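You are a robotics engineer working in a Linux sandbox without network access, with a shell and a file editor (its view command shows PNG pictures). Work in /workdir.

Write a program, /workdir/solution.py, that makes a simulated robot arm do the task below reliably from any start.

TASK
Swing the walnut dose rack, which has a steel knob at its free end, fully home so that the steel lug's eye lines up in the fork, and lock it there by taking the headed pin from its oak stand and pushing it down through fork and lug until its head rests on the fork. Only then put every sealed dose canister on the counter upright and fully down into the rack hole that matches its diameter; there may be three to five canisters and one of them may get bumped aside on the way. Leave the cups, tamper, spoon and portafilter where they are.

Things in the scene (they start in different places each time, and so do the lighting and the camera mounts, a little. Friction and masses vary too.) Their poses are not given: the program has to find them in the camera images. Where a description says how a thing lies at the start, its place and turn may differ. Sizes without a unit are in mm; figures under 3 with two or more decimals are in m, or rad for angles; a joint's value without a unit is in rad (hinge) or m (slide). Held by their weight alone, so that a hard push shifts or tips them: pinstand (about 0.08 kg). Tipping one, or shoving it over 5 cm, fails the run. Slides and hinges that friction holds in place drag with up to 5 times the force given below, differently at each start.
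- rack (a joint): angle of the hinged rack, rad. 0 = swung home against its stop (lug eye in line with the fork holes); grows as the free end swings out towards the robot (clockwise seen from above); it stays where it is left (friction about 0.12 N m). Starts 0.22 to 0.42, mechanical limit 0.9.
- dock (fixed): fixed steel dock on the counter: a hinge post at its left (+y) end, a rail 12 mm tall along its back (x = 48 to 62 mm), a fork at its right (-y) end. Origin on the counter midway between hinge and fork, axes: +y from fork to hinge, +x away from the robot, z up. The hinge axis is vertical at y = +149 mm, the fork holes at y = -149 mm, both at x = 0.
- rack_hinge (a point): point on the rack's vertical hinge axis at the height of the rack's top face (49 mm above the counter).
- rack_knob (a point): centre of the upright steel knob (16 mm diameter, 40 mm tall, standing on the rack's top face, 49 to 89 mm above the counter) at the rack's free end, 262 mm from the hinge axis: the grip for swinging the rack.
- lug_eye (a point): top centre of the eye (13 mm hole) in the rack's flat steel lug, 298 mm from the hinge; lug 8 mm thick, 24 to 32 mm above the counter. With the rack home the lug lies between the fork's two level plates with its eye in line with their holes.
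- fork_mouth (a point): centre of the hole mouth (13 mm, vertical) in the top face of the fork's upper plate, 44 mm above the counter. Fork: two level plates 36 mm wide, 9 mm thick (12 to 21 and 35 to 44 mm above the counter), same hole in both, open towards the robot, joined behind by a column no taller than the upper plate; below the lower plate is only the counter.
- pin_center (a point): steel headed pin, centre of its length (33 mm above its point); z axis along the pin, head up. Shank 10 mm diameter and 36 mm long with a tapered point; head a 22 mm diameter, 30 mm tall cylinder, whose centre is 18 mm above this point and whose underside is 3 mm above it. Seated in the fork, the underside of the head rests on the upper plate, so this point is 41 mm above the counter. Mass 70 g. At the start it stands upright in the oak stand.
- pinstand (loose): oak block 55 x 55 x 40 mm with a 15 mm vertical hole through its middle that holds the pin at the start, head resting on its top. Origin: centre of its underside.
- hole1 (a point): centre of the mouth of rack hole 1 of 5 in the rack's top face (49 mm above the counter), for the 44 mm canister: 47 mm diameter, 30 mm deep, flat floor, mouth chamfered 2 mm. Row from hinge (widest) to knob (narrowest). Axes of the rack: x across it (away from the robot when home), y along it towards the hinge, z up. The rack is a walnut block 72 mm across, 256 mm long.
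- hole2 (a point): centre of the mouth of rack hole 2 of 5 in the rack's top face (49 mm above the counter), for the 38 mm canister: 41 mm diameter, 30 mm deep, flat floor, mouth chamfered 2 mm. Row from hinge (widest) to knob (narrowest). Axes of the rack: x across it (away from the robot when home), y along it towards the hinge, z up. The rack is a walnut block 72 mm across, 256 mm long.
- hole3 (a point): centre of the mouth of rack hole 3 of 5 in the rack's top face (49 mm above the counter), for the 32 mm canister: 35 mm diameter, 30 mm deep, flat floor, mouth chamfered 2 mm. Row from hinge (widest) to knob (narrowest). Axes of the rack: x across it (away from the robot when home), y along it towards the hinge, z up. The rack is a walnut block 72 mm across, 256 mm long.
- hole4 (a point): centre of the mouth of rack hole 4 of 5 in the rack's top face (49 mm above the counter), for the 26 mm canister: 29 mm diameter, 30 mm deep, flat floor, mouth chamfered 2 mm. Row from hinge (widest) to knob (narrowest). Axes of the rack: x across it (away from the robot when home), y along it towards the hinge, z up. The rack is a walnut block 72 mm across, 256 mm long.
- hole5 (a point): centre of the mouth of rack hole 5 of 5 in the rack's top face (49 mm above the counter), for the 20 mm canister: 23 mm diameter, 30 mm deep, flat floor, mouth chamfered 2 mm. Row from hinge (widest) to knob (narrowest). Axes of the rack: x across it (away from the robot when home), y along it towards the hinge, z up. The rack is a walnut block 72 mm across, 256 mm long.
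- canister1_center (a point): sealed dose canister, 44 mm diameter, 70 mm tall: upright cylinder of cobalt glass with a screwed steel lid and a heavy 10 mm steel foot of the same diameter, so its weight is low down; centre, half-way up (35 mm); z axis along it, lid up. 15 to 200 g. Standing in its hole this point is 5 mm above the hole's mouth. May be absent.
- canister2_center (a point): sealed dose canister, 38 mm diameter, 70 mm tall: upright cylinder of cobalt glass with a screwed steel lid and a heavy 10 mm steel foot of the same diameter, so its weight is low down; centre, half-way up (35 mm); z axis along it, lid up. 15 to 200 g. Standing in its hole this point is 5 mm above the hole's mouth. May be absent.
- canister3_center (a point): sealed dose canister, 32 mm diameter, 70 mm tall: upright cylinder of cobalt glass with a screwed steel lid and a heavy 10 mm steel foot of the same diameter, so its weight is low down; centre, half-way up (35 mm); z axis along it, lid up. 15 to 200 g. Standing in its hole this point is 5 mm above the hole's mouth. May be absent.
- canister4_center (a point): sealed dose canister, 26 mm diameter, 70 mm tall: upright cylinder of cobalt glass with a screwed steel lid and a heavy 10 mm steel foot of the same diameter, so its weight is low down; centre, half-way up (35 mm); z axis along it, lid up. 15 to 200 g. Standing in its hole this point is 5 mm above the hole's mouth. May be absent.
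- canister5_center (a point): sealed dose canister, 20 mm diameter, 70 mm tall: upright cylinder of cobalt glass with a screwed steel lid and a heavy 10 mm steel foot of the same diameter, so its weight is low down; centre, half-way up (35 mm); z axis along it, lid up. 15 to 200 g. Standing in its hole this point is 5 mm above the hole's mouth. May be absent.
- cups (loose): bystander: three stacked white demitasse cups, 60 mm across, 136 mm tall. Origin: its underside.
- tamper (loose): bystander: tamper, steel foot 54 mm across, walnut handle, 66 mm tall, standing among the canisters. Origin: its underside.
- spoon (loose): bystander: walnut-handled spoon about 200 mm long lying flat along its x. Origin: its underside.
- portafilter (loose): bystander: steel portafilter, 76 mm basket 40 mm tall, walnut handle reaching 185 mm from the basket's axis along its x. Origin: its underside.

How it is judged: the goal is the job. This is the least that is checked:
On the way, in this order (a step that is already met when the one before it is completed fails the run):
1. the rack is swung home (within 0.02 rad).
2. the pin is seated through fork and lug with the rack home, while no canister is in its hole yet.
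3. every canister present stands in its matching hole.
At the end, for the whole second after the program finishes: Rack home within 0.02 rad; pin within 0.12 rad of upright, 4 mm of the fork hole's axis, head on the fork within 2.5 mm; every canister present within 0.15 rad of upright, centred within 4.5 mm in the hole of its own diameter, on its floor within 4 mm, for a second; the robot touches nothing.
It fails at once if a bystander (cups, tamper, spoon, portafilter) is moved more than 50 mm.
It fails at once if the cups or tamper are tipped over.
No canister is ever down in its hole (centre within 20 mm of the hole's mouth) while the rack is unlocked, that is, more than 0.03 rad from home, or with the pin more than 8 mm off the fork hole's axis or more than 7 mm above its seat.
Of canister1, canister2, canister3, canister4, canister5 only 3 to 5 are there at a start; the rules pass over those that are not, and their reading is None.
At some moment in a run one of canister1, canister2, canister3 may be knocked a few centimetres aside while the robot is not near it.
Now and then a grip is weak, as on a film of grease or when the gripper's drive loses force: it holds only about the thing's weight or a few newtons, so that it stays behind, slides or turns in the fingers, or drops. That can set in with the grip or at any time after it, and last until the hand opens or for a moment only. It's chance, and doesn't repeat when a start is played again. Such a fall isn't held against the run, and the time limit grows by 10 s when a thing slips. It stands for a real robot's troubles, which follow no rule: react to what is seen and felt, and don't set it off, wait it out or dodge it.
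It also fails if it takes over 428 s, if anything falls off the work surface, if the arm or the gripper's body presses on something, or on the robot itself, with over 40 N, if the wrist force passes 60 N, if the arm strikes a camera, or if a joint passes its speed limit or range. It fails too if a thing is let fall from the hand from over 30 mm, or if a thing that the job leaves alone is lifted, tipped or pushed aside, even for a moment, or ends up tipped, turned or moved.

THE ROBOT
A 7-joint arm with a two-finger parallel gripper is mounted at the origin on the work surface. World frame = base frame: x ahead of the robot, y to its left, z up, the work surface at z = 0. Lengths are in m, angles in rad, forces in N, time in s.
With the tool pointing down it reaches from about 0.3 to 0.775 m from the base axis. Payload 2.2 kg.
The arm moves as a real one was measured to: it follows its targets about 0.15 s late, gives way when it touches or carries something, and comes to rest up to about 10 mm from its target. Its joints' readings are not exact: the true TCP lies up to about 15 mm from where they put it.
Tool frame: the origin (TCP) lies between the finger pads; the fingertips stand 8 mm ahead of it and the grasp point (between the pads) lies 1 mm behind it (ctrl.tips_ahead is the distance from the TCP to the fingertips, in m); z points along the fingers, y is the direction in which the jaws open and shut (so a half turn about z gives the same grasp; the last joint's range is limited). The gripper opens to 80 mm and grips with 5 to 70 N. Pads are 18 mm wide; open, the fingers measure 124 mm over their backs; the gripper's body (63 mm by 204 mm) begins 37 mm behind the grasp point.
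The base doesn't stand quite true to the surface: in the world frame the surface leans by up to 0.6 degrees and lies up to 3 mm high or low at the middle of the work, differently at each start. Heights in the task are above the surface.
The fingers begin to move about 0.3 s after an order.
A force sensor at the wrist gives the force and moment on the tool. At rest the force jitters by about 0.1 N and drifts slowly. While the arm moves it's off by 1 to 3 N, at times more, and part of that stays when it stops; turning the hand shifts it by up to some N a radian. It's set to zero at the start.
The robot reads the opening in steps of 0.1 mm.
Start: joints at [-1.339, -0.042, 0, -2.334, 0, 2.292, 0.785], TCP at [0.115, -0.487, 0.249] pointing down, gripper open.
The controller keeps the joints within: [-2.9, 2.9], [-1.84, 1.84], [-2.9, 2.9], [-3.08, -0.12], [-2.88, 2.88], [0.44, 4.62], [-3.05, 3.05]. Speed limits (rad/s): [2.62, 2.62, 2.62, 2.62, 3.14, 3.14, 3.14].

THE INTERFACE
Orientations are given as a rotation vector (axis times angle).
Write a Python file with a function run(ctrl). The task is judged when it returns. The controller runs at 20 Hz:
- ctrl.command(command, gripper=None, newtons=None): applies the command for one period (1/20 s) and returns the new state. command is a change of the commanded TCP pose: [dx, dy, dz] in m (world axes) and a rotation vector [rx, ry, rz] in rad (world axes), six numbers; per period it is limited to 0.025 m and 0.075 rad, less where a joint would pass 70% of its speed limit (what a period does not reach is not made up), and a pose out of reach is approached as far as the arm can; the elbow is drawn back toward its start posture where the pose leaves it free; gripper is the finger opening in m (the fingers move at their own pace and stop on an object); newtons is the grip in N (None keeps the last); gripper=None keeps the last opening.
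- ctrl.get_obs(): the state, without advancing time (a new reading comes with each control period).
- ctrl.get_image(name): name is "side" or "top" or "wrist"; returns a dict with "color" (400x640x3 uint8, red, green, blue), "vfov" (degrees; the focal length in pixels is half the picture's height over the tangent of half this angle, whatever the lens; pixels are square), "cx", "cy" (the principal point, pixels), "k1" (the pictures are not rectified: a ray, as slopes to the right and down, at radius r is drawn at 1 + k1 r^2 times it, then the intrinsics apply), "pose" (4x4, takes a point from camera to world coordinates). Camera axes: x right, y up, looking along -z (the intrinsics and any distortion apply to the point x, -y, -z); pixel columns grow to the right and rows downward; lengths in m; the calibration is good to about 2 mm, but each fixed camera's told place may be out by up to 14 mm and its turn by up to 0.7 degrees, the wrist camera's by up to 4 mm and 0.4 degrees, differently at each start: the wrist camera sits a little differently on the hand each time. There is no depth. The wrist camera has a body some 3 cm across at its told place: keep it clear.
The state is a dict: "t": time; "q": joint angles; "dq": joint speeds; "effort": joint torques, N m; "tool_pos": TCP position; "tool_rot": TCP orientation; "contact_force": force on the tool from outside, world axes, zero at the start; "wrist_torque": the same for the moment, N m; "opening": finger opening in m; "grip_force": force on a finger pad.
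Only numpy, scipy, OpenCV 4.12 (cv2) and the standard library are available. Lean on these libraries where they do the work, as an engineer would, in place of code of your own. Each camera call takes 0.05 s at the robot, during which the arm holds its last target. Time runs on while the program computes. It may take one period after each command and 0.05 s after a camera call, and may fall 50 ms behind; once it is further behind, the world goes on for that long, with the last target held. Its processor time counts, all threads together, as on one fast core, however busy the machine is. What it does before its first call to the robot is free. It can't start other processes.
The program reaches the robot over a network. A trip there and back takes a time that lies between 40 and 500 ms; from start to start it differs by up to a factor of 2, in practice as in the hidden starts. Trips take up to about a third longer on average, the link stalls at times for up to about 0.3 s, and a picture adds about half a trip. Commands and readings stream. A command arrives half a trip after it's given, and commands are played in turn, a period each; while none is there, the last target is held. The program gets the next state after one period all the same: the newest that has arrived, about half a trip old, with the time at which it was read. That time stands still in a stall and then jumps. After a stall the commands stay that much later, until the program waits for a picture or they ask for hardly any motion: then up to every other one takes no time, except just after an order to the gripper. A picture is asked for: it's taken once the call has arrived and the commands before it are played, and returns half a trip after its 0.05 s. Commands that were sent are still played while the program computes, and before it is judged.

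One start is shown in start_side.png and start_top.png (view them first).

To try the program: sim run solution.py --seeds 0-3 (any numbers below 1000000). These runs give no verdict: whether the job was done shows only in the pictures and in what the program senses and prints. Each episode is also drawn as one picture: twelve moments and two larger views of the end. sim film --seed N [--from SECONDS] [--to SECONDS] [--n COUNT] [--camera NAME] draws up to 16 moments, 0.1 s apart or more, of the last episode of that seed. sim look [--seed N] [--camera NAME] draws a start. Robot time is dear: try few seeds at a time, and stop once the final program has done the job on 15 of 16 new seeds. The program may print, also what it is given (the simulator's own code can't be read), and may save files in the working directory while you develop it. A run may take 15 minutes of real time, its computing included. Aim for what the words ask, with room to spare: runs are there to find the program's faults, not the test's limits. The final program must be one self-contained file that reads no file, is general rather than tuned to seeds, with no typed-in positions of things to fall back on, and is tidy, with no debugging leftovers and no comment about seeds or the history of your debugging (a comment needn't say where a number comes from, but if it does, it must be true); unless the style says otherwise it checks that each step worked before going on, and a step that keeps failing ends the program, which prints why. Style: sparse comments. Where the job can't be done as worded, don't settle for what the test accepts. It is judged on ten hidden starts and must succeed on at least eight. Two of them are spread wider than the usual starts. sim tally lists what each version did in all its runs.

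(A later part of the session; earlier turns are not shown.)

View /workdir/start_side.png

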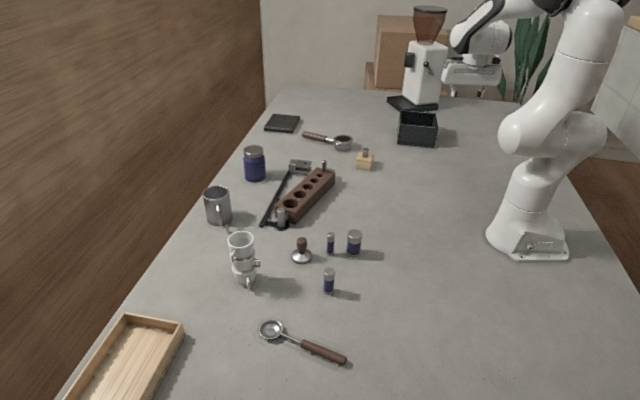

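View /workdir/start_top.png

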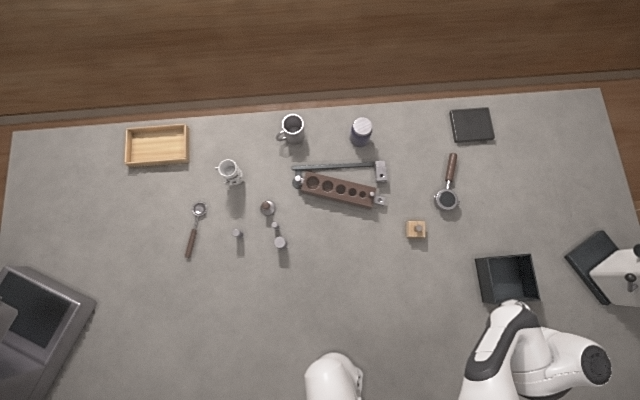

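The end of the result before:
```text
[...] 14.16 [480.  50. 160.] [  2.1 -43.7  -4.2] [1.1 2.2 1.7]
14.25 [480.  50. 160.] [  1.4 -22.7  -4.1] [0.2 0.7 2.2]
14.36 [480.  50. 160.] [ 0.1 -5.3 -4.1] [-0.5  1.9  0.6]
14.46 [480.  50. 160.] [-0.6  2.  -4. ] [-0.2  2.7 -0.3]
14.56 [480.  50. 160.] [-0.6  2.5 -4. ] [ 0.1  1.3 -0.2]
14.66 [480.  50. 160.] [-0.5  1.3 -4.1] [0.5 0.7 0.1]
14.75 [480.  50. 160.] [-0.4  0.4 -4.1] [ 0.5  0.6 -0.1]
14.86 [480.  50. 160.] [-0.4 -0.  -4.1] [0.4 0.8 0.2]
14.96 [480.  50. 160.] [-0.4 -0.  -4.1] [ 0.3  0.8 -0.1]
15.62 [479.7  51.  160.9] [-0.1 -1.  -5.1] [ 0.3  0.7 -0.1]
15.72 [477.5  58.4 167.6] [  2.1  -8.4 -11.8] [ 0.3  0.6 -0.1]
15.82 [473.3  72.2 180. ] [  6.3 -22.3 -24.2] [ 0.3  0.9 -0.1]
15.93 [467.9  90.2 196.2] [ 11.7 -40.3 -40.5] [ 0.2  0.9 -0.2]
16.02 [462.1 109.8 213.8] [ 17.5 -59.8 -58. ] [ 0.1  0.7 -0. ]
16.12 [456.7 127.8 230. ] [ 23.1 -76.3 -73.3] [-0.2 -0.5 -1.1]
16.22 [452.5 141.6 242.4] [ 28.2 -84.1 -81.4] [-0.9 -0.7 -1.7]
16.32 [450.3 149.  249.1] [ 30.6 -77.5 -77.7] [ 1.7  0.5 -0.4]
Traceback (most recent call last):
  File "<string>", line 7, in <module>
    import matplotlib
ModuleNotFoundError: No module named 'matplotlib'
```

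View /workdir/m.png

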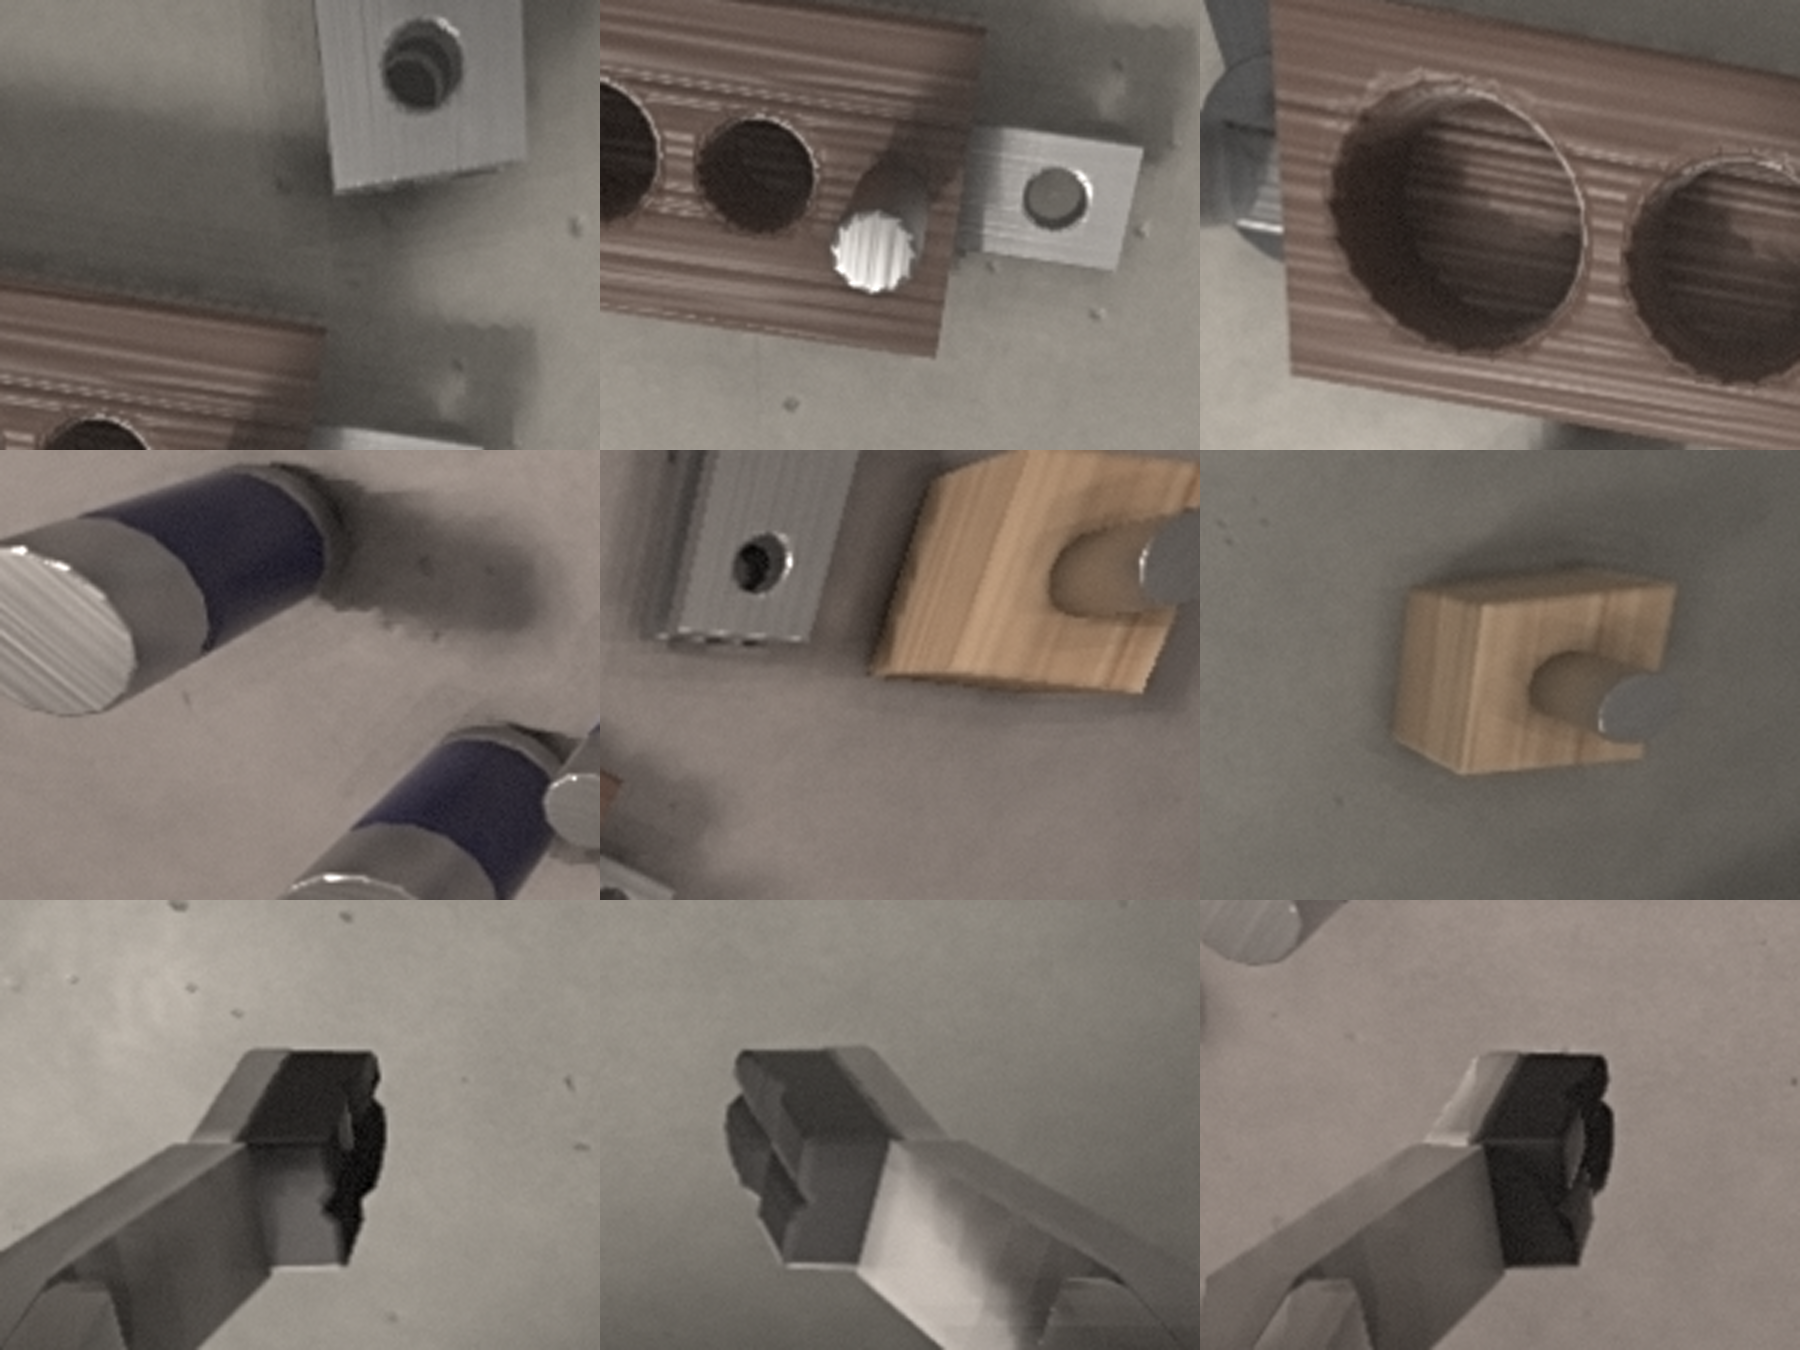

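```bash
cd /workdir; cat > probe2.py <<'E'
import numpy as np, pickle, time, os, cv2
from scipy.spatial.transform import Rotation as R
np.set_printoptions(precision=2,suppress=True,linewidth=150)
def project(im,P):
    T=im['pose']; c=(P-T[:3,3])@T[:3,:3]; f=200/np.tan(np.radians(im['vfov'])/2)
    s=np.stack([c[...,0],-c[...,1]],-1)/-c[...,2:]
    return s*(1+im['k1']*(s*s).sum(-1,keepdims=True))*f+[im['cx'],im['cy']]
def rack(im):
    X,Y=np.meshgrid(np.arange(.3,.8,.003),np.arange(-.45,.45,.003),indexing='ij')
    uv=project(im,np.stack([X,Y,X*0+.049],-1)).astype('f4')
    c=np.log(cv2.remap(im['color'],uv,None,1).astype('f4')+5); r=c[...,0]-c[...,1]; r-=np.median(r)
    m=((r>.12)&(c[...,1]<np.median(c[...,1])-.15)).astype('u1')
    m=cv2.morphologyEx(m,cv2.MORPH_CLOSE,np.ones((3,3)))
    n,l,s,ce=cv2.connectedComponentsWithStats(m); k=1+np.argmax(s[1:,4])
    return np.array([X[l==k].mean(),Y[l==k].mean()])
def run(ctrl):
    o=ctrl.get_obs()
    D=[];L=[]
    def snap(n):
        im=ctrl.get_image(n); o=ctrl.command(np.zeros(6)); D.append((n,im,o)); return im
    c=rack(snap('top'));snap('side');snap('wrist');print(c)
    S={'p':np.array(o['tool_pos']),'y':-1.339}
    def step(d,w=np.zeros(3),**k):
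        S['p']=S['p']+d; o=ctrl.command(np.r_[d,w],**k); L.append((S['p'],o)); return o
    def go(p,yaw,v=.25,pic=True):
        d=np.array(p)-S['p']; w=np.array([0,0,yaw-S['y']]); S['y']=yaw
        n=int(max(np.linalg.norm(d)/v,np.linalg.norm(w)/.8,.3)*1.5*20)
        for k in np.diff((1-np.cos(np.linspace(0,np.pi,n+1)))/2): step(d*k,w*k)
        for k in range(18): step(np.zeros(3))
        if pic: snap('wrist')
    h=np.pi/2
    go([.42,-.3,.25],-h)
    for dx,dy,z,y in [(0,-.12,.16,-h),(0,-.05,.22,-h),(0,.05,.22,-h),(0,0,.22,-.8),(-.02,0,.22,0),(.02,-.06,.16,0),(.02,.06,.16,0),(0,0,.22,.8),(0,0,.22,h),(0,-.12,.16,h),(0,-.04,.14,h),(0,.04,.14,h),(0,-.04,.14,h),(0,0,.22,2.4),(0.03,0,.22,3.1),(0,0,.22,h)]:
        go([c[0]+dx,c[1]+dy,z],y)
    for p in [(.5,.15,.22),(.5,.28,.22),(.4,.25,.22),(.42,.05,.22),(.42,-.08,.22)]: go(p,h)
    for g in(.05,.022,0):
        for k in range(30): step(np.zeros(3),gripper=g,newtons=20)
        snap('wrist')
    go([.38,-.08,.04],h,pic=False)
    print('ramps')
    for ax in range(3):
      for sg in(1,-1):
        out=[]
        for k in range(40):
            o=step(np.eye(3)[ax]*sg*.0003)
            if k%5==4: out.append((o['tool_pos']-S['p'])[ax]*1e3)
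        for k in range(20): o=step(np.zeros(3))
        print(ax,sg,np.array(out),(o['tool_pos']-S['p'])*1e3)
    f0=o['contact_force']
    for k in range(200):
        o=step(np.array([0,0,-.0004]))
        if k%4==0 and S['p'][2]<.025: print(S['p']*1e3,o['tool_pos']*1e3,o['contact_force']-f0)
        if o['contact_force'][2]-f0[2]>10:break
    for k in range(20):o=step(np.zeros(3))
    print(S['p']*1e3,o['tool_pos']*1e3,o['contact_force']-f0); snap('wrist')
    go([.38,-.08,.1],h)
    pickle.dump((D,L),open(f'data/q{time.time():.0f}_{os.getpid()}.pkl','wb'))
E
sim run probe2.py --seeds 3-5
```

```text
seed 3: ran (90.3 s, 0.17 s of it while the program computed)
  peaks (forces smoothed over 0.04 s; joint_speed as a share of its limit): {'wrist_N': 16.49, 'joint_speed': 0.37}
  printed:
    [ 0.59 -0.05]
    ramps
    0 1 [-4.3  -5.23 -5.11 -5.18 -5.14 -5.14 -5.15 -5.2 ] [-2.84  0.4   2.93]
    0 -1 [-1.34  0.07  1.26  2.45  2.55  2.54  2.62  2.62] [ 0.3   0.02 -1.03]
    1 1 [-1.48 -2.45 -2.76 -3.2  -3.57 -3.97 -4.4  -4.81] [-0.21 -3.09 -1.91]
    1 -1 [-1.6  -0.1   1.4   2.91  4.21  4.31  4.55  4.73] [-1.42  2.67 -1.91]
    2 1 [-3.41 -4.91 -6.4  -7.12 -7.18 -7.39 -7.65 -7.81] [ 3.98  1.56 -5.66]
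    2 -1 [-4.17 -2.76 -1.53 -0.24  1.01  2.29  3.58  4.73] [-1.15  2.61  2.54]
    [380.  -80.   23.6] [376.04 -76.81  30.32] [ 0.2   0.06 -0.19]
    [380. -80.  22.] [376.06 -76.81  28.74] [ 0.11  0.05 -0.59]
    [380.  -80.   20.4] [376.07 -76.81  27.29] [0.46 0.27 0.01]
    [380.  -80.   18.8] [376.07 -76.81  25.71] [ 0.19 -0.34  0.01]
    [380.  -80.   17.2] [376.09 -76.82  24.06] [ 0.2  -0.03  0.23]
    [380.  -80.   15.6] [376.1  -76.81  22.48] [-0.12 -0.25  0.04]
    [380. -80.  14.] [376.1  -76.81  20.88] [ 0.09 -0.17  0.11]
    [380.  -80.   12.4] [376.11 -76.83  19.24] [-0.03  0.45  0.06]
    [380.  -80.   10.8] [376.13 -76.82  18.39] [ 0.52  0.15 -0.29]
    [380.  -80.    9.2] [376.13 -76.82  16.09] [ 0.36 -0.12 -0.43]
    [380.  -80.    7.6] [376.24 -76.85  15.06] [ 0.12 -0.08 -0.36]
    [380. -80.   6.] [376.15 -76.83  13.72] [-0.11 -0.24 -0.37]
    [380.  -80.    4.4] [376.15 -76.83  13.32] [ 0.11 -0.01 -0.17]
    [380.  -80.    2.8] [376.2  -76.84  10.38] [-0.19  0.21 -0.3 ]
    [380.  -80.    1.2] [376.31 -76.86   9.57] [0.49 0.28 0.19]
    [380.  -80.   -0.4] [376.18 -76.83   8.21] [0.13 0.24 0.48]
    [380. -80.  -2.] [376.25 -76.84   8.13] [-3.61  0.81  7.65]
    [380.  -80.   -3.6] [376.26 -76.85   8.13] [-3.58  0.84  7.29]
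    [380.  -80.   -5.2] [376.22 -76.84   8.09] [-3.65  0.87  8.91]
    [380. -80.  -6.] [376.15 -76.82   7.95] [-5.69  1.81 15.35]
seed 4: ran (96.98 s)
  peaks (forces smoothed over 0.04 s; joint_speed as a share of its limit): {'wrist_N': 16.15, 'joint_speed': 0.34}
  printed:
    [ 0.56 -0.02]
    ramps
    0 1 [-4.26 -5.75 -6.31 -6.28 -6.24 -6.26 -6.3  -6.25] [-2.81  0.4   2.93]
    0 -1 [-1.3   0.21  1.53  2.73  3.65  3.57  3.66  3.63] [ 0.33  0.03 -1.02]
    1 1 [-1.46 -2.94 -3.53 -3.86 -4.46 -4.84 -5.23 -5.61] [-0.16 -3.08 -1.91]
    1 -1 [-1.59 -0.09  1.41  2.91  4.41  5.27  5.4   5.51] [-1.39  2.69 -1.91]
    2 1 [-3.41 -4.91 -6.42 -7.79 -8.07 -8.22 -8.46 -8.67] [ 4.02  1.57 -5.66]
    2 -1 [-4.15 -2.67 -1.37 -0.11  1.17  2.44  3.72  5.  ] [-1.12  2.62  2.53]
    [380.  -80.   23.6] [376.08 -76.8   31.57] [-0.19  0.32  0.15]
    [380. -80.  22.] [376.08 -76.81  30.05] [-0.13 -0.08  0.73]
    [380.  -80.   20.4] [376.08 -76.79  28.4 ] [-0.13 -0.2   0.39]
    [380.  -80.   18.8] [376.11 -76.81  26.89] [-0.18 -0.05  0.46]
    [380.  -80.   17.2] [376.11 -76.8   25.37] [0.16 0.22 0.2 ]
    [380.  -80.   15.6] [376.12 -76.81  23.72] [0.11 0.08 0.31]
    [380. -80.  14.] [376.14 -76.81  22.15] [-0.37 -0.25  0.12]
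    [380.  -80.   12.4] [376.15 -76.8   20.49] [-0.22  0.05  0.24]
    [380.  -80.   10.8] [376.16 -76.82  18.98] [-0.11  0.06  0.09]
    [380.  -80.    9.2] [376.16 -76.81  17.38] [-0.24 -0.23  0.19]
    [380.  -80.    7.6] [376.22 -76.83  16.56] [-3.86  0.99  8.37]
    [380. -80.   6.] [376.22 -76.82  16.56] [-3.95  0.92  7.44]
    [380.  -80.    4.4] [376.21 -76.83  16.55] [-4.18  0.73  8.36]
    [380.  -80.    2.8] [376.19 -76.82  16.51] [-4.36  0.98 10.22]
    [380.  -80.    2.8] [376.13 -76.79  16.41] [-5.72  1.7  15.33]
seed 5: ran (91.67 s)
  peaks (forces smoothed over 0.04 s; joint_speed as a share of its limit): {'wrist_N': 14.91, 'joint_speed': 0.36}
  printed:
    [ 0.57 -0.07]
    ramps
    0 1 [-4.27 -5.49 -5.43 -5.46 -5.4  -5.42 -5.42 -5.43] [-2.81  0.39  2.94]
    0 -1 [-1.3   0.13  1.35  2.54  2.73  2.78  2.73  2.79] [ 0.33  0.01 -1.01]
    1 1 [-1.48 -2.58 -2.87 -3.32 -3.68 -4.08 -4.48 -4.88] [-0.19 -3.1  -1.91]
    1 -1 [-1.6  -0.1   1.39  2.89  4.28  4.45  4.62  4.89] [-1.4   2.66 -1.91]
    2 1 [-3.4  -4.9  -6.41 -7.2  -7.26 -7.51 -7.73 -7.98] [ 4.02  1.56 -5.65]
    2 -1 [-4.16 -2.72 -1.46 -0.2   1.07  2.36  3.62  4.85] [-1.13  2.6   2.54]
    [380.  -80.   23.6] [376.07 -76.81  30.53] [0.25 0.26 0.05]
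    [380. -80.  22.] [376.08 -76.82  28.94] [0.12 0.17 0.07]
    [380.  -80.   20.4] [376.08 -76.81  27.36] [-0.03  0.3   0.06]
    [380.  -80.   18.8] [376.11 -76.82  25.78] [ 0.05 -0.   -0.13]
    [380.  -80.   17.2] [376.11 -76.83  24.19] [ 0.2   0.02 -0.38]
    [380.  -80.   15.6] [376.11 -76.81  22.6 ] [ 0.03 -0.22  0.14]
    [380. -80.  14.] [376.13 -76.82  21.03] [-0.23 -0.1  -0.08]
    [380.  -80.   12.4] [376.14 -76.83  19.44] [ 0.29 -0.2   0.07]
    [380.  -80.   10.8] [376.15 -76.82  17.86] [ 0.51 -0.27  0.05]
    [380.  -80.    9.2] [376.16 -76.83  16.34] [0.11 0.11 0.18]
    [380.  -80.    7.6] [376.17 -76.83  14.69] [ 0.37 -0.08 -0.22]
    [380. -80.   6.] [376.18 -76.83  13.11] [-0.05 -0.08  0.01]
    [380.  -80.    4.4] [376.21 -76.84  11.59] [ 0.14 -0.01 -0.37]
    [380.  -80.    2.8] [376.23 -76.85  10.89] [-3.3   0.79  7.46]
    [380.  -80.    1.2] [376.24 -76.85  10.89] [-3.32  0.91  7.27]
    [380.  -80.   -0.4] [376.22 -76.84  10.87] [-3.5   0.84  8.13]
    [380. -80.  -2.] [376.22 -76.83  10.84] [-4.15  1.08 10.1 ]
    [380. -80.  -2.] [376.19 -76.83  10.77] [-5.09  1.59 13.64]
seed 3 drawn, picture: /workdir/pics/film_5_3.png
seed 4 drawn, picture: /workdir/pics/film_5_4.png
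seed 5 drawn, picture: /workdir/pics/film_5_5.png
3 run
```

```bash
cd /workdir; cat > kin.py <<'E'
import numpy as np, pickle, glob, cv2
from scipy.spatial.transform import Rotation as R
np.set_printoptions(precision=2,suppress=True,linewidth=170)
DH=[(0,.333,0),(0,0,-1),(0,.316,1),(.0825,0,1),(-.0825,.384,-1),(0,0,1),(.088,0,1)]
def fk(q,tcp=.2104):
    T=np.eye(4);fr=[]
    for (a,d,al),t in zip(DH,q):
        ca,sa=np.cos(al*np.pi/2),np.sin(al*np.pi/2);c,s=np.cos(t),np.sin(t)
        T=T@np.array([[c,-s,0,a],[s*ca,c*ca,-sa,-sa*d],[s*sa,c*sa,ca,ca*d],[0,0,0,1]]);fr.append(T)
    E=np.eye(4);E[:3,:3]=R.from_euler('z',-np.pi/4).as_matrix();E[2,3]=tcp
    T=T@E
    J=np.array([np.r_[np.cross(f[:3,2],T[:3,3]-f[:3,3]),f[:3,2]] for f in fr]).T
    return T,J
def project(im,P,T=None):
    T=im['pose'] if T is None else T; c=(P-T[:3,3])@T[:3,:3]; f=200/np.tan(np.radians(im['vfov'])/2)
    s=np.stack([c[...,0],-c[...,1]],-1)/-c[...,2:]
    return s*(1+im['k1']*(s*s).sum(-1,keepdims=True))*f+[im['cx'],im['cy']]
E
cat > a1.py <<'E'
from kin import *
for f in sorted(glob.glob('data/q*')):
    D,L=pickle.load(open(f,'rb'))
    for d in D[3:6]:
        o=d[2];T,J=fk(o['q']);print((T[:3,3]-o['tool_pos'])*1e3,(R.from_matrix(T[:3,:3])*R.from_rotvec(o['tool_rot']).inv()).as_rotvec()*1e3)
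# joint-space errors at rest
P=np.array([l[0] for l in L]); 
for n,im,o in D[3:24]:
    k=np.argmin([abs(l[1]['t']-o['t']+.5) for l in L]); p=L[k][0]
    T,J=fk(o['q']); yaw=np.arctan2(T[1,0],T[0,0]); c=np.array([-np.pi/2,-.8,0,.8,np.pi/2,2.4,3.1]); yaw=c[np.argmin(abs(np.angle(np.exp(1j*(c-yaw)))))]
    e=np.r_[p-T[:3,3],(R.from_euler('z',yaw)*R.from_euler('x',np.pi)*R.from_matrix(T[:3,:3]).inv()).as_rotvec()]
    print(np.linalg.pinv(J)@e*1e3, o['q'])
print()
for p,o in L[-520:-20:6]:
    T,J=fk(o['q']);e=np.r_[p-T[:3,3],(R.from_euler('z',np.pi/2)*R.from_euler('x',np.pi)*R.from_matrix(T[:3,:3]).inv()).as_rotvec()]
    print(p*1e3,np.linalg.pinv(J)@e*1e3,(o['q']-L[-520][1]['q'])*1e3)
im=[d[1]['color'][...,::-1] for d in D[3:28]]
cv2.imwrite('m.png',cv2.resize(np.vstack([np.hstack(im[i:i+4]) for i in range(0,24,4)]),None,fx=.75,fy=.75,interpolation=3))
E
python3 a1.py
```

View /workdir/m.png

```text
[-0.01 -0.    0.8 ] [-0. -0.  0.]
[ 0.01 -0.    0.8 ] [ 0. -0.  0.]
[0.   0.01 0.8 ] [0. 0. 0.]
[-0.01 -0.    0.8 ] [-0. -0.  0.]
[ 0.01 -0.    0.8 ] [ 0. -0.  0.]
[0.   0.01 0.8 ] [0. 0. 0.]
[-0.01 -0.    0.8 ] [-0. -0.  0.]
[ 0.01 -0.    0.8 ] [ 0. -0.  0.]
[-0.    0.01  0.8 ] [-0.  0.  0.]
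[  0.41  13.2    0.86  15.61 -15.55  -9.63  20.86] [-0.84 -0.01  0.22 -2.3   0.01  2.29  1.72]
[ 1.96  7.35 -0.86  5.08 -0.06 18.67  8.57] [-0.42  0.31  0.17 -2.12 -0.08  2.41  2.15]
[-1.47 -4.47  2.6  -1.71 14.41 -4.31 -1.61] [-0.27  0.19  0.14 -2.13 -0.05  2.32  2.25]
[ -0.33 -16.12   1.98 -12.89  11.25   0.45   5.51] [-0.09  0.19  0.13 -2.14 -0.04  2.32  2.42]
[ -4.43 -17.15   4.7  -13.3   19.47   0.91 -21.67] [-0.12  0.19  0.08 -2.14 -0.04  2.32  1.58]
[ -3.61 -20.21   3.7  -23.    21.28  20.94 -22.82] [-0.12  0.14  0.07 -2.2  -0.03  2.32  0.77]
[ -7.26  -1.85   9.97  -0.39  19.49   5.39 -21.51] [-0.15  0.34  0.01 -2.08 -0.03  2.41  0.67]
[  3.12 -13.62  -1.61 -15.4   -1.22  12.16  13.03] [ 0.01  0.34  0.05 -2.09 -0.02  2.41  0.85]
[ -3.72 -17.73   3.57 -11.68  13.08 -16.78 -20.97] [-0.09  0.19  0.05 -2.14 -0.02  2.33 -0.03]
[ -3.64 -17.64   3.02 -11.66  11.04 -16.82 -20.2 ] [-0.1   0.19  0.06 -2.14 -0.02  2.33 -0.8 ]
[ -7.4    7.64   8.32   5.28  18.47  13.16 -22.22] [-0.23  0.31 -0.03 -2.12 -0.01  2.42 -1.02]
[ 1.51  1.48 -0.93 -5.96  0.55 24.87  7.96] [-0.13  0.32  0.02 -2.17 -0.01  2.47 -0.9 ]
[  5.21  -6.4   -3.76 -14.71 -10.27  27.72  11.28] [-0.02  0.32  0.04 -2.17 -0.01  2.47 -0.75]
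[ -4.38   1.45   5.22  -1.82   9.79  19.65 -12.99] [-0.11  0.32 -0.01 -2.17 -0.01  2.47 -0.89]
[ -0.31  -8.62  -0.09   3.54  -7.57 -27.45 -11.68] [-0.12  0.18  0.08 -2.15 -0.01  2.34 -1.63]
[  2.31  14.09  -1.37  23.43 -15.52 -27.86  -7.56] [-0.12  0.24  0.08 -2.06 -0.01  2.31 -2.33]
[  0.43 -19.71   1.52 -20.97  12.11  10.34  10.19] [ 0.    0.19 -0.05 -2.13 -0.    2.31 -0.85]
[  2.6  -18.36   0.5  -23.08  -6.25  28.46  17.57] [ 0.2   0.09  0.09 -2.26 -0.    2.33 -0.51]
[  6.1   10.22  -2.86  19.71 -17.49 -26.21  20.92] [ 0.4   0.19  0.11 -2.12 -0.01  2.33 -0.27]
[  2.42  -2.53   1.24 -10.72  17.47  28.17   7.06] [ 0.47 -0.07  0.09 -2.45 -0.01  2.36 -0.24]
[ -1.09 -20.45  -0.73 -21.92  -8.39  27.73 -11.01] [ 0.25 -0.19 -0.13 -2.59 -0.03  2.38 -0.63]

[380. -80.  40.] [ -3.86 223.12  -2.86 -40.94  33.54 289.25 -41.2 ] [0. 0. 0. 0. 0. 0. 0.]
[380. -80.  40.] [-21.3   64.42  22.18   6.94  30.36  82.26 -34.5 ] [ -8.7  186.95   5.33 -16.82  18.11 204.1  -19.28]
[380. -80.  40.] [-23.45   6.03  22.68   2.83  18.27  20.27 -24.95] [-16.51 246.16  12.74 -10.91  22.   265.18 -23.59]
[380.3 -80.   40. ] [-22.43   6.46  21.6    1.45  17.32  19.8  -24.1 ] [-18.31 246.17  14.53  -8.62  22.   265.19 -23.59]
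[382.1 -80.   40. ] [-20.97   8.98  21.07   6.83  16.65  16.95 -22.68] [-19.82 246.18  15.86  -8.63  21.97 265.18 -23.58]
[383.9 -80.   40. ] [-19.66  11.55  20.45  11.69  16.04  14.1  -21.33] [-21.05 246.16  17.18  -8.11  22.01 265.2  -23.59]
[385.7 -80.   40. ] [-18.91  14.13  19.75  13.76  15.78  11.28 -20.22] [-21.44 246.17  18.37  -4.79  21.99 265.19 -23.59]
[387.5 -80.   40. ] [-18.14  16.71  19.21  16.19  15.56   8.47 -19.16] [-21.79 246.17  19.34  -1.82  21.99 265.18 -23.58]
[389.3 -80.   40. ] [-17.44  19.31  18.64  18.54  15.38   5.64 -18.11] [-22.01 246.16  20.28   1.23  21.99 265.2  -23.6 ]
[391.1 -80.   40. ] [-16.77  21.88  18.11  20.88  15.21   2.8  -17.11] [-22.17 246.17  21.14   4.29  21.98 265.22 -23.58]
[392. -80.  40.] [-16.49  22.65  17.51  20.25  15.01   1.41 -16.51] [-22.22 246.7   21.91   7.62  21.99 265.2  -23.6 ]
[392. -80.  40.] [-16.58  20.05  16.91  16.27  14.67   1.35 -16.26] [-22.23 249.24  22.53  11.61  21.99 265.19 -23.61]
[392. -80.  40.] [-16.42  17.55  16.35  13.35  14.2    1.3  -15.93] [-22.63 251.7   23.21  14.54  21.97 265.2  -23.59]
[391.7 -80.   40. ] [-16.16  17.11  15.97  12.46  13.81   1.76 -15.79] [-23.3  251.71  23.78  14.54  21.98 265.2  -23.6 ]
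[389.9 -80.   40. ] [-16.58  14.53  15.43   7.02  13.4    4.58 -16.4 ] [-23.87 251.69  24.33  14.55  21.99 265.2  -23.59]
[388.1 -80.   40. ] [-16.82  11.77  15.04   1.6   12.95   7.4  -16.96] [-24.66 251.84  24.76  14.55  22.   265.2  -23.6 ]
[386.3 -80.   40. ] [-16.7    8.21  14.81  -3.79  12.28  10.24 -17.38] [-26.   252.82  25.16  14.55  21.98 265.18 -23.57]
[384.5 -80.   40. ] [-16.62   5.01  14.53  -8.49  11.64  13.06 -17.81] [-27.27 253.45  25.58  13.85  21.99 265.19 -23.59]
[382.7 -80.   40. ] [-16.58   2.5   14.31 -10.68  11.05  15.92 -18.28] [-28.48 253.44  25.93  10.66  21.98 265.19 -23.6 ]
[380.9 -80.   40. ] [-16.6   -0.02  14.07 -13.2   10.47  18.78 -18.8 ] [-29.62 253.45  26.26   7.81  21.99 265.2  -23.59]
[380. -80.  40.] [-16.16  -1.26  13.96 -12.56   9.89  20.21 -18.86] [-30.88 253.45  26.58   4.49  21.99 265.2  -23.58]
[380. -80.  40.] [-15.43  -1.23  13.95  -9.57   9.43  20.23 -18.5 ] [-31.99 253.44  26.85   1.52  21.98 265.19 -23.6 ]
[380. -80.  40.] [-15.06  -1.23  13.79  -8.59   9.13  20.22 -18.28] [-32.62 253.44  27.2    0.54  21.99 265.19 -23.61]
[380.  -79.7  40. ] [-14.26  -1.32  13.69  -8.76   8.97  20.32 -17.43] [-32.83 253.44  27.43   0.52  21.99 265.19 -23.6 ]
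[380.  -77.9  40. ] [ -9.95  -1.86  13.85  -9.89   8.66  20.88 -12.73] [-33.1  253.44  27.66   0.53  22.   265.19 -23.59]
[380.  -76.1  40. ] [ -5.93  -2.39  13.26 -10.93   8.23  21.45  -7.9 ] [-33.17 253.45  28.7    0.46  22.   265.18 -23.6 ]
[380.  -74.3  40. ] [ -2.35  -2.88  11.04 -11.38   7.34  21.99  -2.75] [-33.17 253.45  31.66  -0.16  22.01 265.2  -23.59]
[380.  -72.5  40. ] [  1.29  -3.38   9.22 -11.9    6.6   22.56   2.34] [-33.16 253.45  34.19  -0.7   21.99 265.18 -23.6 ]
[380.  -70.7  40. ] [  4.89  -3.85   7.07 -12.32   5.74  23.09   7.48] [-33.19 253.44  37.11  -1.31  21.99 265.21 -23.6 ]
[380.  -68.9  40. ] [  8.46  -4.3    5.05 -12.77   4.97  23.64  12.59] [-33.16 253.41  39.87  -1.87  21.98 265.2  -23.6 ]
[380. -68.  40.] [  9.95  -4.55   2.78 -12.65   4.22  23.93  15.43] [-33.16 253.44  42.77  -2.46  21.98 265.17 -23.61]
[380. -68.  40.] [  9.37  -4.52   0.32 -12.01   3.51  23.89  15.94] [-33.18 253.44  45.69  -3.07  22.   265.2  -23.59]
[380. -68.  40.] [  9.13  -4.51  -0.66 -11.77   3.24  23.89  16.16] [-33.18 253.44  46.85  -3.3   21.98 265.2  -23.6 ]
[380.  -68.3  40. ] [  8.43  -4.44  -0.73 -11.58   3.25  23.82  15.39] [-33.17 253.44  46.87  -3.32  21.98 265.18 -23.59]
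[380.  -70.1  40. ] [  4.28  -3.97  -1.08 -10.6    3.36  23.28  10.79] [-33.16 253.44  46.85  -3.3   21.98 265.19 -23.59]
[380.  -71.9  40. ] [ 0.14 -3.5  -1.46 -9.59  3.44 22.74  6.2 ] [-33.18 253.45  46.88  -3.29  22.   265.19 -23.6 ]
[380.  -73.7  40. ] [-4.02 -3.03 -1.8  -8.59  3.56 22.2   1.6 ] [-33.17 253.45  46.86  -3.29  21.98 265.2  -23.59]
[380.  -75.5  40. ] [-8.16 -2.55 -2.17 -7.57  3.65 21.67 -2.99] [-33.18 253.44  46.87  -3.3   21.99 265.19 -23.59]
[380.  -77.3  40. ] [-10.78  -2.07  -2.02  -6.52   3.1   21.11  -7.08] [-35.39 253.45  46.87  -3.3   21.97 265.2  -23.61]
[380.  -79.1  40. ] [-11.69  -1.55  -1.29  -5.41   1.76  20.52 -10.67] [-40.03 253.45  46.86  -3.31  22.   265.19 -23.6 ]
[380. -80.  40.] [-10.93  -1.27  -0.53  -4.83   0.57  20.2  -12.07] [-44.1  253.44  46.86  -3.3   21.99 265.2  -23.59]
[380. -80.  40.] [ -8.09  -1.26   0.42  -4.78  -0.69  20.18 -11.16] [-48.19 253.45  46.87  -3.29  22.   265.19 -23.6 ]
[380. -80.  40.] [ -7.1   -1.23   0.75  -4.77  -1.11  20.19 -10.84] [-49.62 253.42  46.87  -3.3   21.98 265.18 -23.6 ]
[380.  -80.   40.3] [ -7.11  -2.36   0.75  -5.02  -1.11  19.31 -10.85] [-49.61 253.45  46.87  -3.3   21.98 265.19 -23.59]
[380.  -80.   42.1] [ -7.11  -9.     0.76  -6.5   -1.1   14.14 -10.86] [-49.61 253.43  46.87  -3.3   21.98 265.2  -23.59]
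[380.  -80.   43.9] [ -7.1  -15.69   0.75  -8.01  -1.11   8.98 -10.85] [-49.63 253.46  46.88  -3.29  22.   265.2  -23.6 ]
[380.  -80.   45.7] [ -7.12 -22.28   0.78  -9.6   -1.09   3.84 -10.86] [-49.62 253.4   46.86  -3.2   21.98 265.17 -23.6 ]
[380.  -80.   47.5] [ -7.16 -25.55   0.84 -11.06  -0.98  -1.36 -10.94] [-49.62 250.06  46.86  -3.14  21.99 265.18 -23.61]
[380.  -80.   49.3] [ -7.22 -28.16   0.91 -12.45  -0.85  -6.6  -11.06] [-49.61 246.07  46.88  -3.13  21.98 265.19 -23.59]
[380.  -80.   51.1] [ -7.26 -30.84   1.01 -13.81  -0.71 -11.85 -11.17] [-49.62 242.15  46.86  -3.12  21.98 265.19 -23.59]
[380. -80.  52.] [ -7.31 -29.96   1.08 -14.44  -0.57 -14.52 -11.29] [-49.63 237.97  46.87  -3.11  21.99 265.19 -23.59]
[380. -80.  52.] [ -7.35 -25.98   1.15 -14.12  -0.43 -14.6  -11.39] [-49.61 233.97  46.86  -3.37  21.97 265.19 -23.58]
[380. -80.  52.] [ -7.35 -23.33   1.17 -12.61  -0.37 -14.66 -11.45] [-49.63 231.29  46.86  -4.86  21.97 265.19 -23.58]
[380.  -80.   51.7] [ -7.35 -22.25   1.14 -12.34  -0.38 -13.78 -11.43] [-49.61 231.31  46.87  -4.9   22.   265.18 -23.61]
[380.  -80.   49.9] [ -7.34 -15.64   1.15 -10.97  -0.39  -8.56 -11.44] [-49.62 231.31  46.86  -4.89  21.99 265.19 -23.59]
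[380.  -80.   48.1] [ -7.33  -9.01   1.12  -9.19  -0.4   -3.32 -11.41] [-49.6  231.29  46.86  -5.29  22.   265.19 -23.62]
[380.  -80.   46.3] [ -7.31  -2.37   1.1   -6.51  -0.44   1.94 -11.4 ] [-49.62 231.29  46.87  -6.58  21.98 265.17 -23.59]
[380.  -80.   44.5] [ -7.3    4.28   1.06  -3.95  -0.46   7.18 -11.37] [-49.61 231.29  46.87  -7.74  21.98 265.19 -23.6 ]
[380.  -80.   42.7] [ -7.27  10.92   1.02  -1.38  -0.51  12.44 -11.35] [-49.63 231.31  46.88  -8.91  21.99 265.19 -23.59]
[380.  -80.   40.9] [ -7.25  17.6    0.98   1.14  -0.54  17.71 -11.32] [-49.62 231.3   46.88 -10.02  22.   265.19 -23.61]
[380. -80.  40.] [ -7.24  20.51   0.96   2.73  -0.57  20.33 -11.3 ] [-49.6  231.75  46.87 -10.9   22.   265.21 -23.6 ]
[380. -80.  40.] [ -7.2   16.43   0.89   2.81  -0.7   20.31 -11.18] [-49.61 235.85  46.87 -10.92  21.98 265.19 -23.6 ]
[380. -80.  40.] [ -7.18  14.82   0.86   2.81  -0.77  20.29 -11.15] [-49.62 237.46  46.87 -10.91  21.99 265.19 -23.59]
[380.  -80.   39.6] [ -7.19  16.3    0.86   3.13  -0.76  21.46 -11.14] [-49.6  237.47  46.87 -10.91  21.98 265.18 -23.6 ]
[380.  -80.   37.2] [ -7.17  25.21   0.85   5.07  -0.79  28.43 -11.14] [-49.62 237.46  46.88 -10.93  21.98 265.21 -23.58]
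[380.  -80.   34.8] [ -7.15  33.03   0.85   7.    -0.82  35.39 -11.11] [-49.62 238.56  46.85 -10.92  21.99 265.22 -23.59]
[380.  -80.   32.4] [ -7.09  36.3    0.71   9.07  -1.02  41.95 -10.95] [-49.61 244.22  46.88 -10.91  22.   265.52 -23.6 ]
[380. -80.  30.] [ -7.18  38.59   0.76  11.26  -1.17  42.32 -10.85] [-49.59 250.94  46.86 -10.92  22.   271.98 -23.6 ]
[380.  -80.   27.6] [ -7.27  39.23   0.81  12.93  -1.37  40.92 -10.7 ] [-49.63 259.33  46.87 -10.31  21.99 280.12 -23.6 ]
[380.  -80.   25.2] [ -7.34  39.61   0.85  13.11  -1.55  41.12 -10.56] [-49.62 267.92  46.85  -8.18  22.   286.58 -23.6 ]
[380.  -80.   22.8] [ -7.4   39.84   0.88  13.31  -1.73  41.25 -10.43] [-49.63 276.65  46.85  -6.02  21.99 293.05 -23.59]
[380.  -80.   20.4] [ -7.46  39.42   0.85  13.36  -1.93  40.91 -10.28] [-49.61 286.04  46.88  -3.64  22.   299.93 -23.6 ]
[380. -80.  18.] [ -7.5   39.98   0.86  13.6   -2.1   41.24 -10.15] [-49.61 294.45  46.86  -1.42  22.   306.11 -23.59]
[380.  -80.   15.6] [ -7.51  39.77   0.85  13.71  -2.28  41.03 -10.  ] [-49.63 303.62  46.87   1.01  21.98 312.76 -23.6 ]
[380.  -80.   13.2] [-7.54 40.08  0.82 13.93 -2.45 41.18 -9.87] [-49.61 312.28  46.88   3.36  21.99 319.   -23.6 ]
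[380.  -80.   10.8] [-7.55 39.88  0.82 14.   -2.62 40.97 -9.75] [-49.62 321.45  46.86   5.93  21.99 325.54 -23.59]
[380.  -80.    8.4] [-7.55 40.16  0.78 14.23 -2.77 41.12 -9.61] [-49.63 330.14  46.86   8.37  21.98 331.68 -23.6 ]
[380. -80.   6.] [-7.56 48.69  0.77 16.63 -2.79 46.93 -9.61] [-49.61 330.61  46.87   8.48  21.99 332.36 -23.59]
[380.  -80.    3.6] [-7.55 57.6   0.77 19.12 -2.79 53.45 -9.59] [-49.61 330.69  46.86   8.48  21.99 332.34 -23.61]
[380.  -80.    2.8] [-7.52 60.43  0.77 20.04 -2.81 55.25 -9.59] [-49.65 330.87  46.86   8.41  22.   332.71 -23.61]
[380.  -80.    2.8] [-7.61 60.21  0.79 21.26 -2.84 51.85 -9.59] [-49.62 331.19  46.87   7.26  21.99 336.15 -23.59]
[380.  -80.    2.8] [-7.62 60.19  0.8  21.6  -2.84 50.84 -9.58] [-49.62 331.24  46.87   6.92  21.99 337.16 -23.6 ]
[380.   -80.    10.52] [-7.65 31.23  0.82 13.56 -2.83 29.92 -9.59] [-49.62 331.22  46.88   6.91  21.98 337.16 -23.61]
[380.   -80.    83.23] [  -7.91 -241.92    1.12  -62.4    -2.71 -167.26   -9.76] [-49.63 331.24  46.86   6.93  21.97 337.16 -23.58]
```

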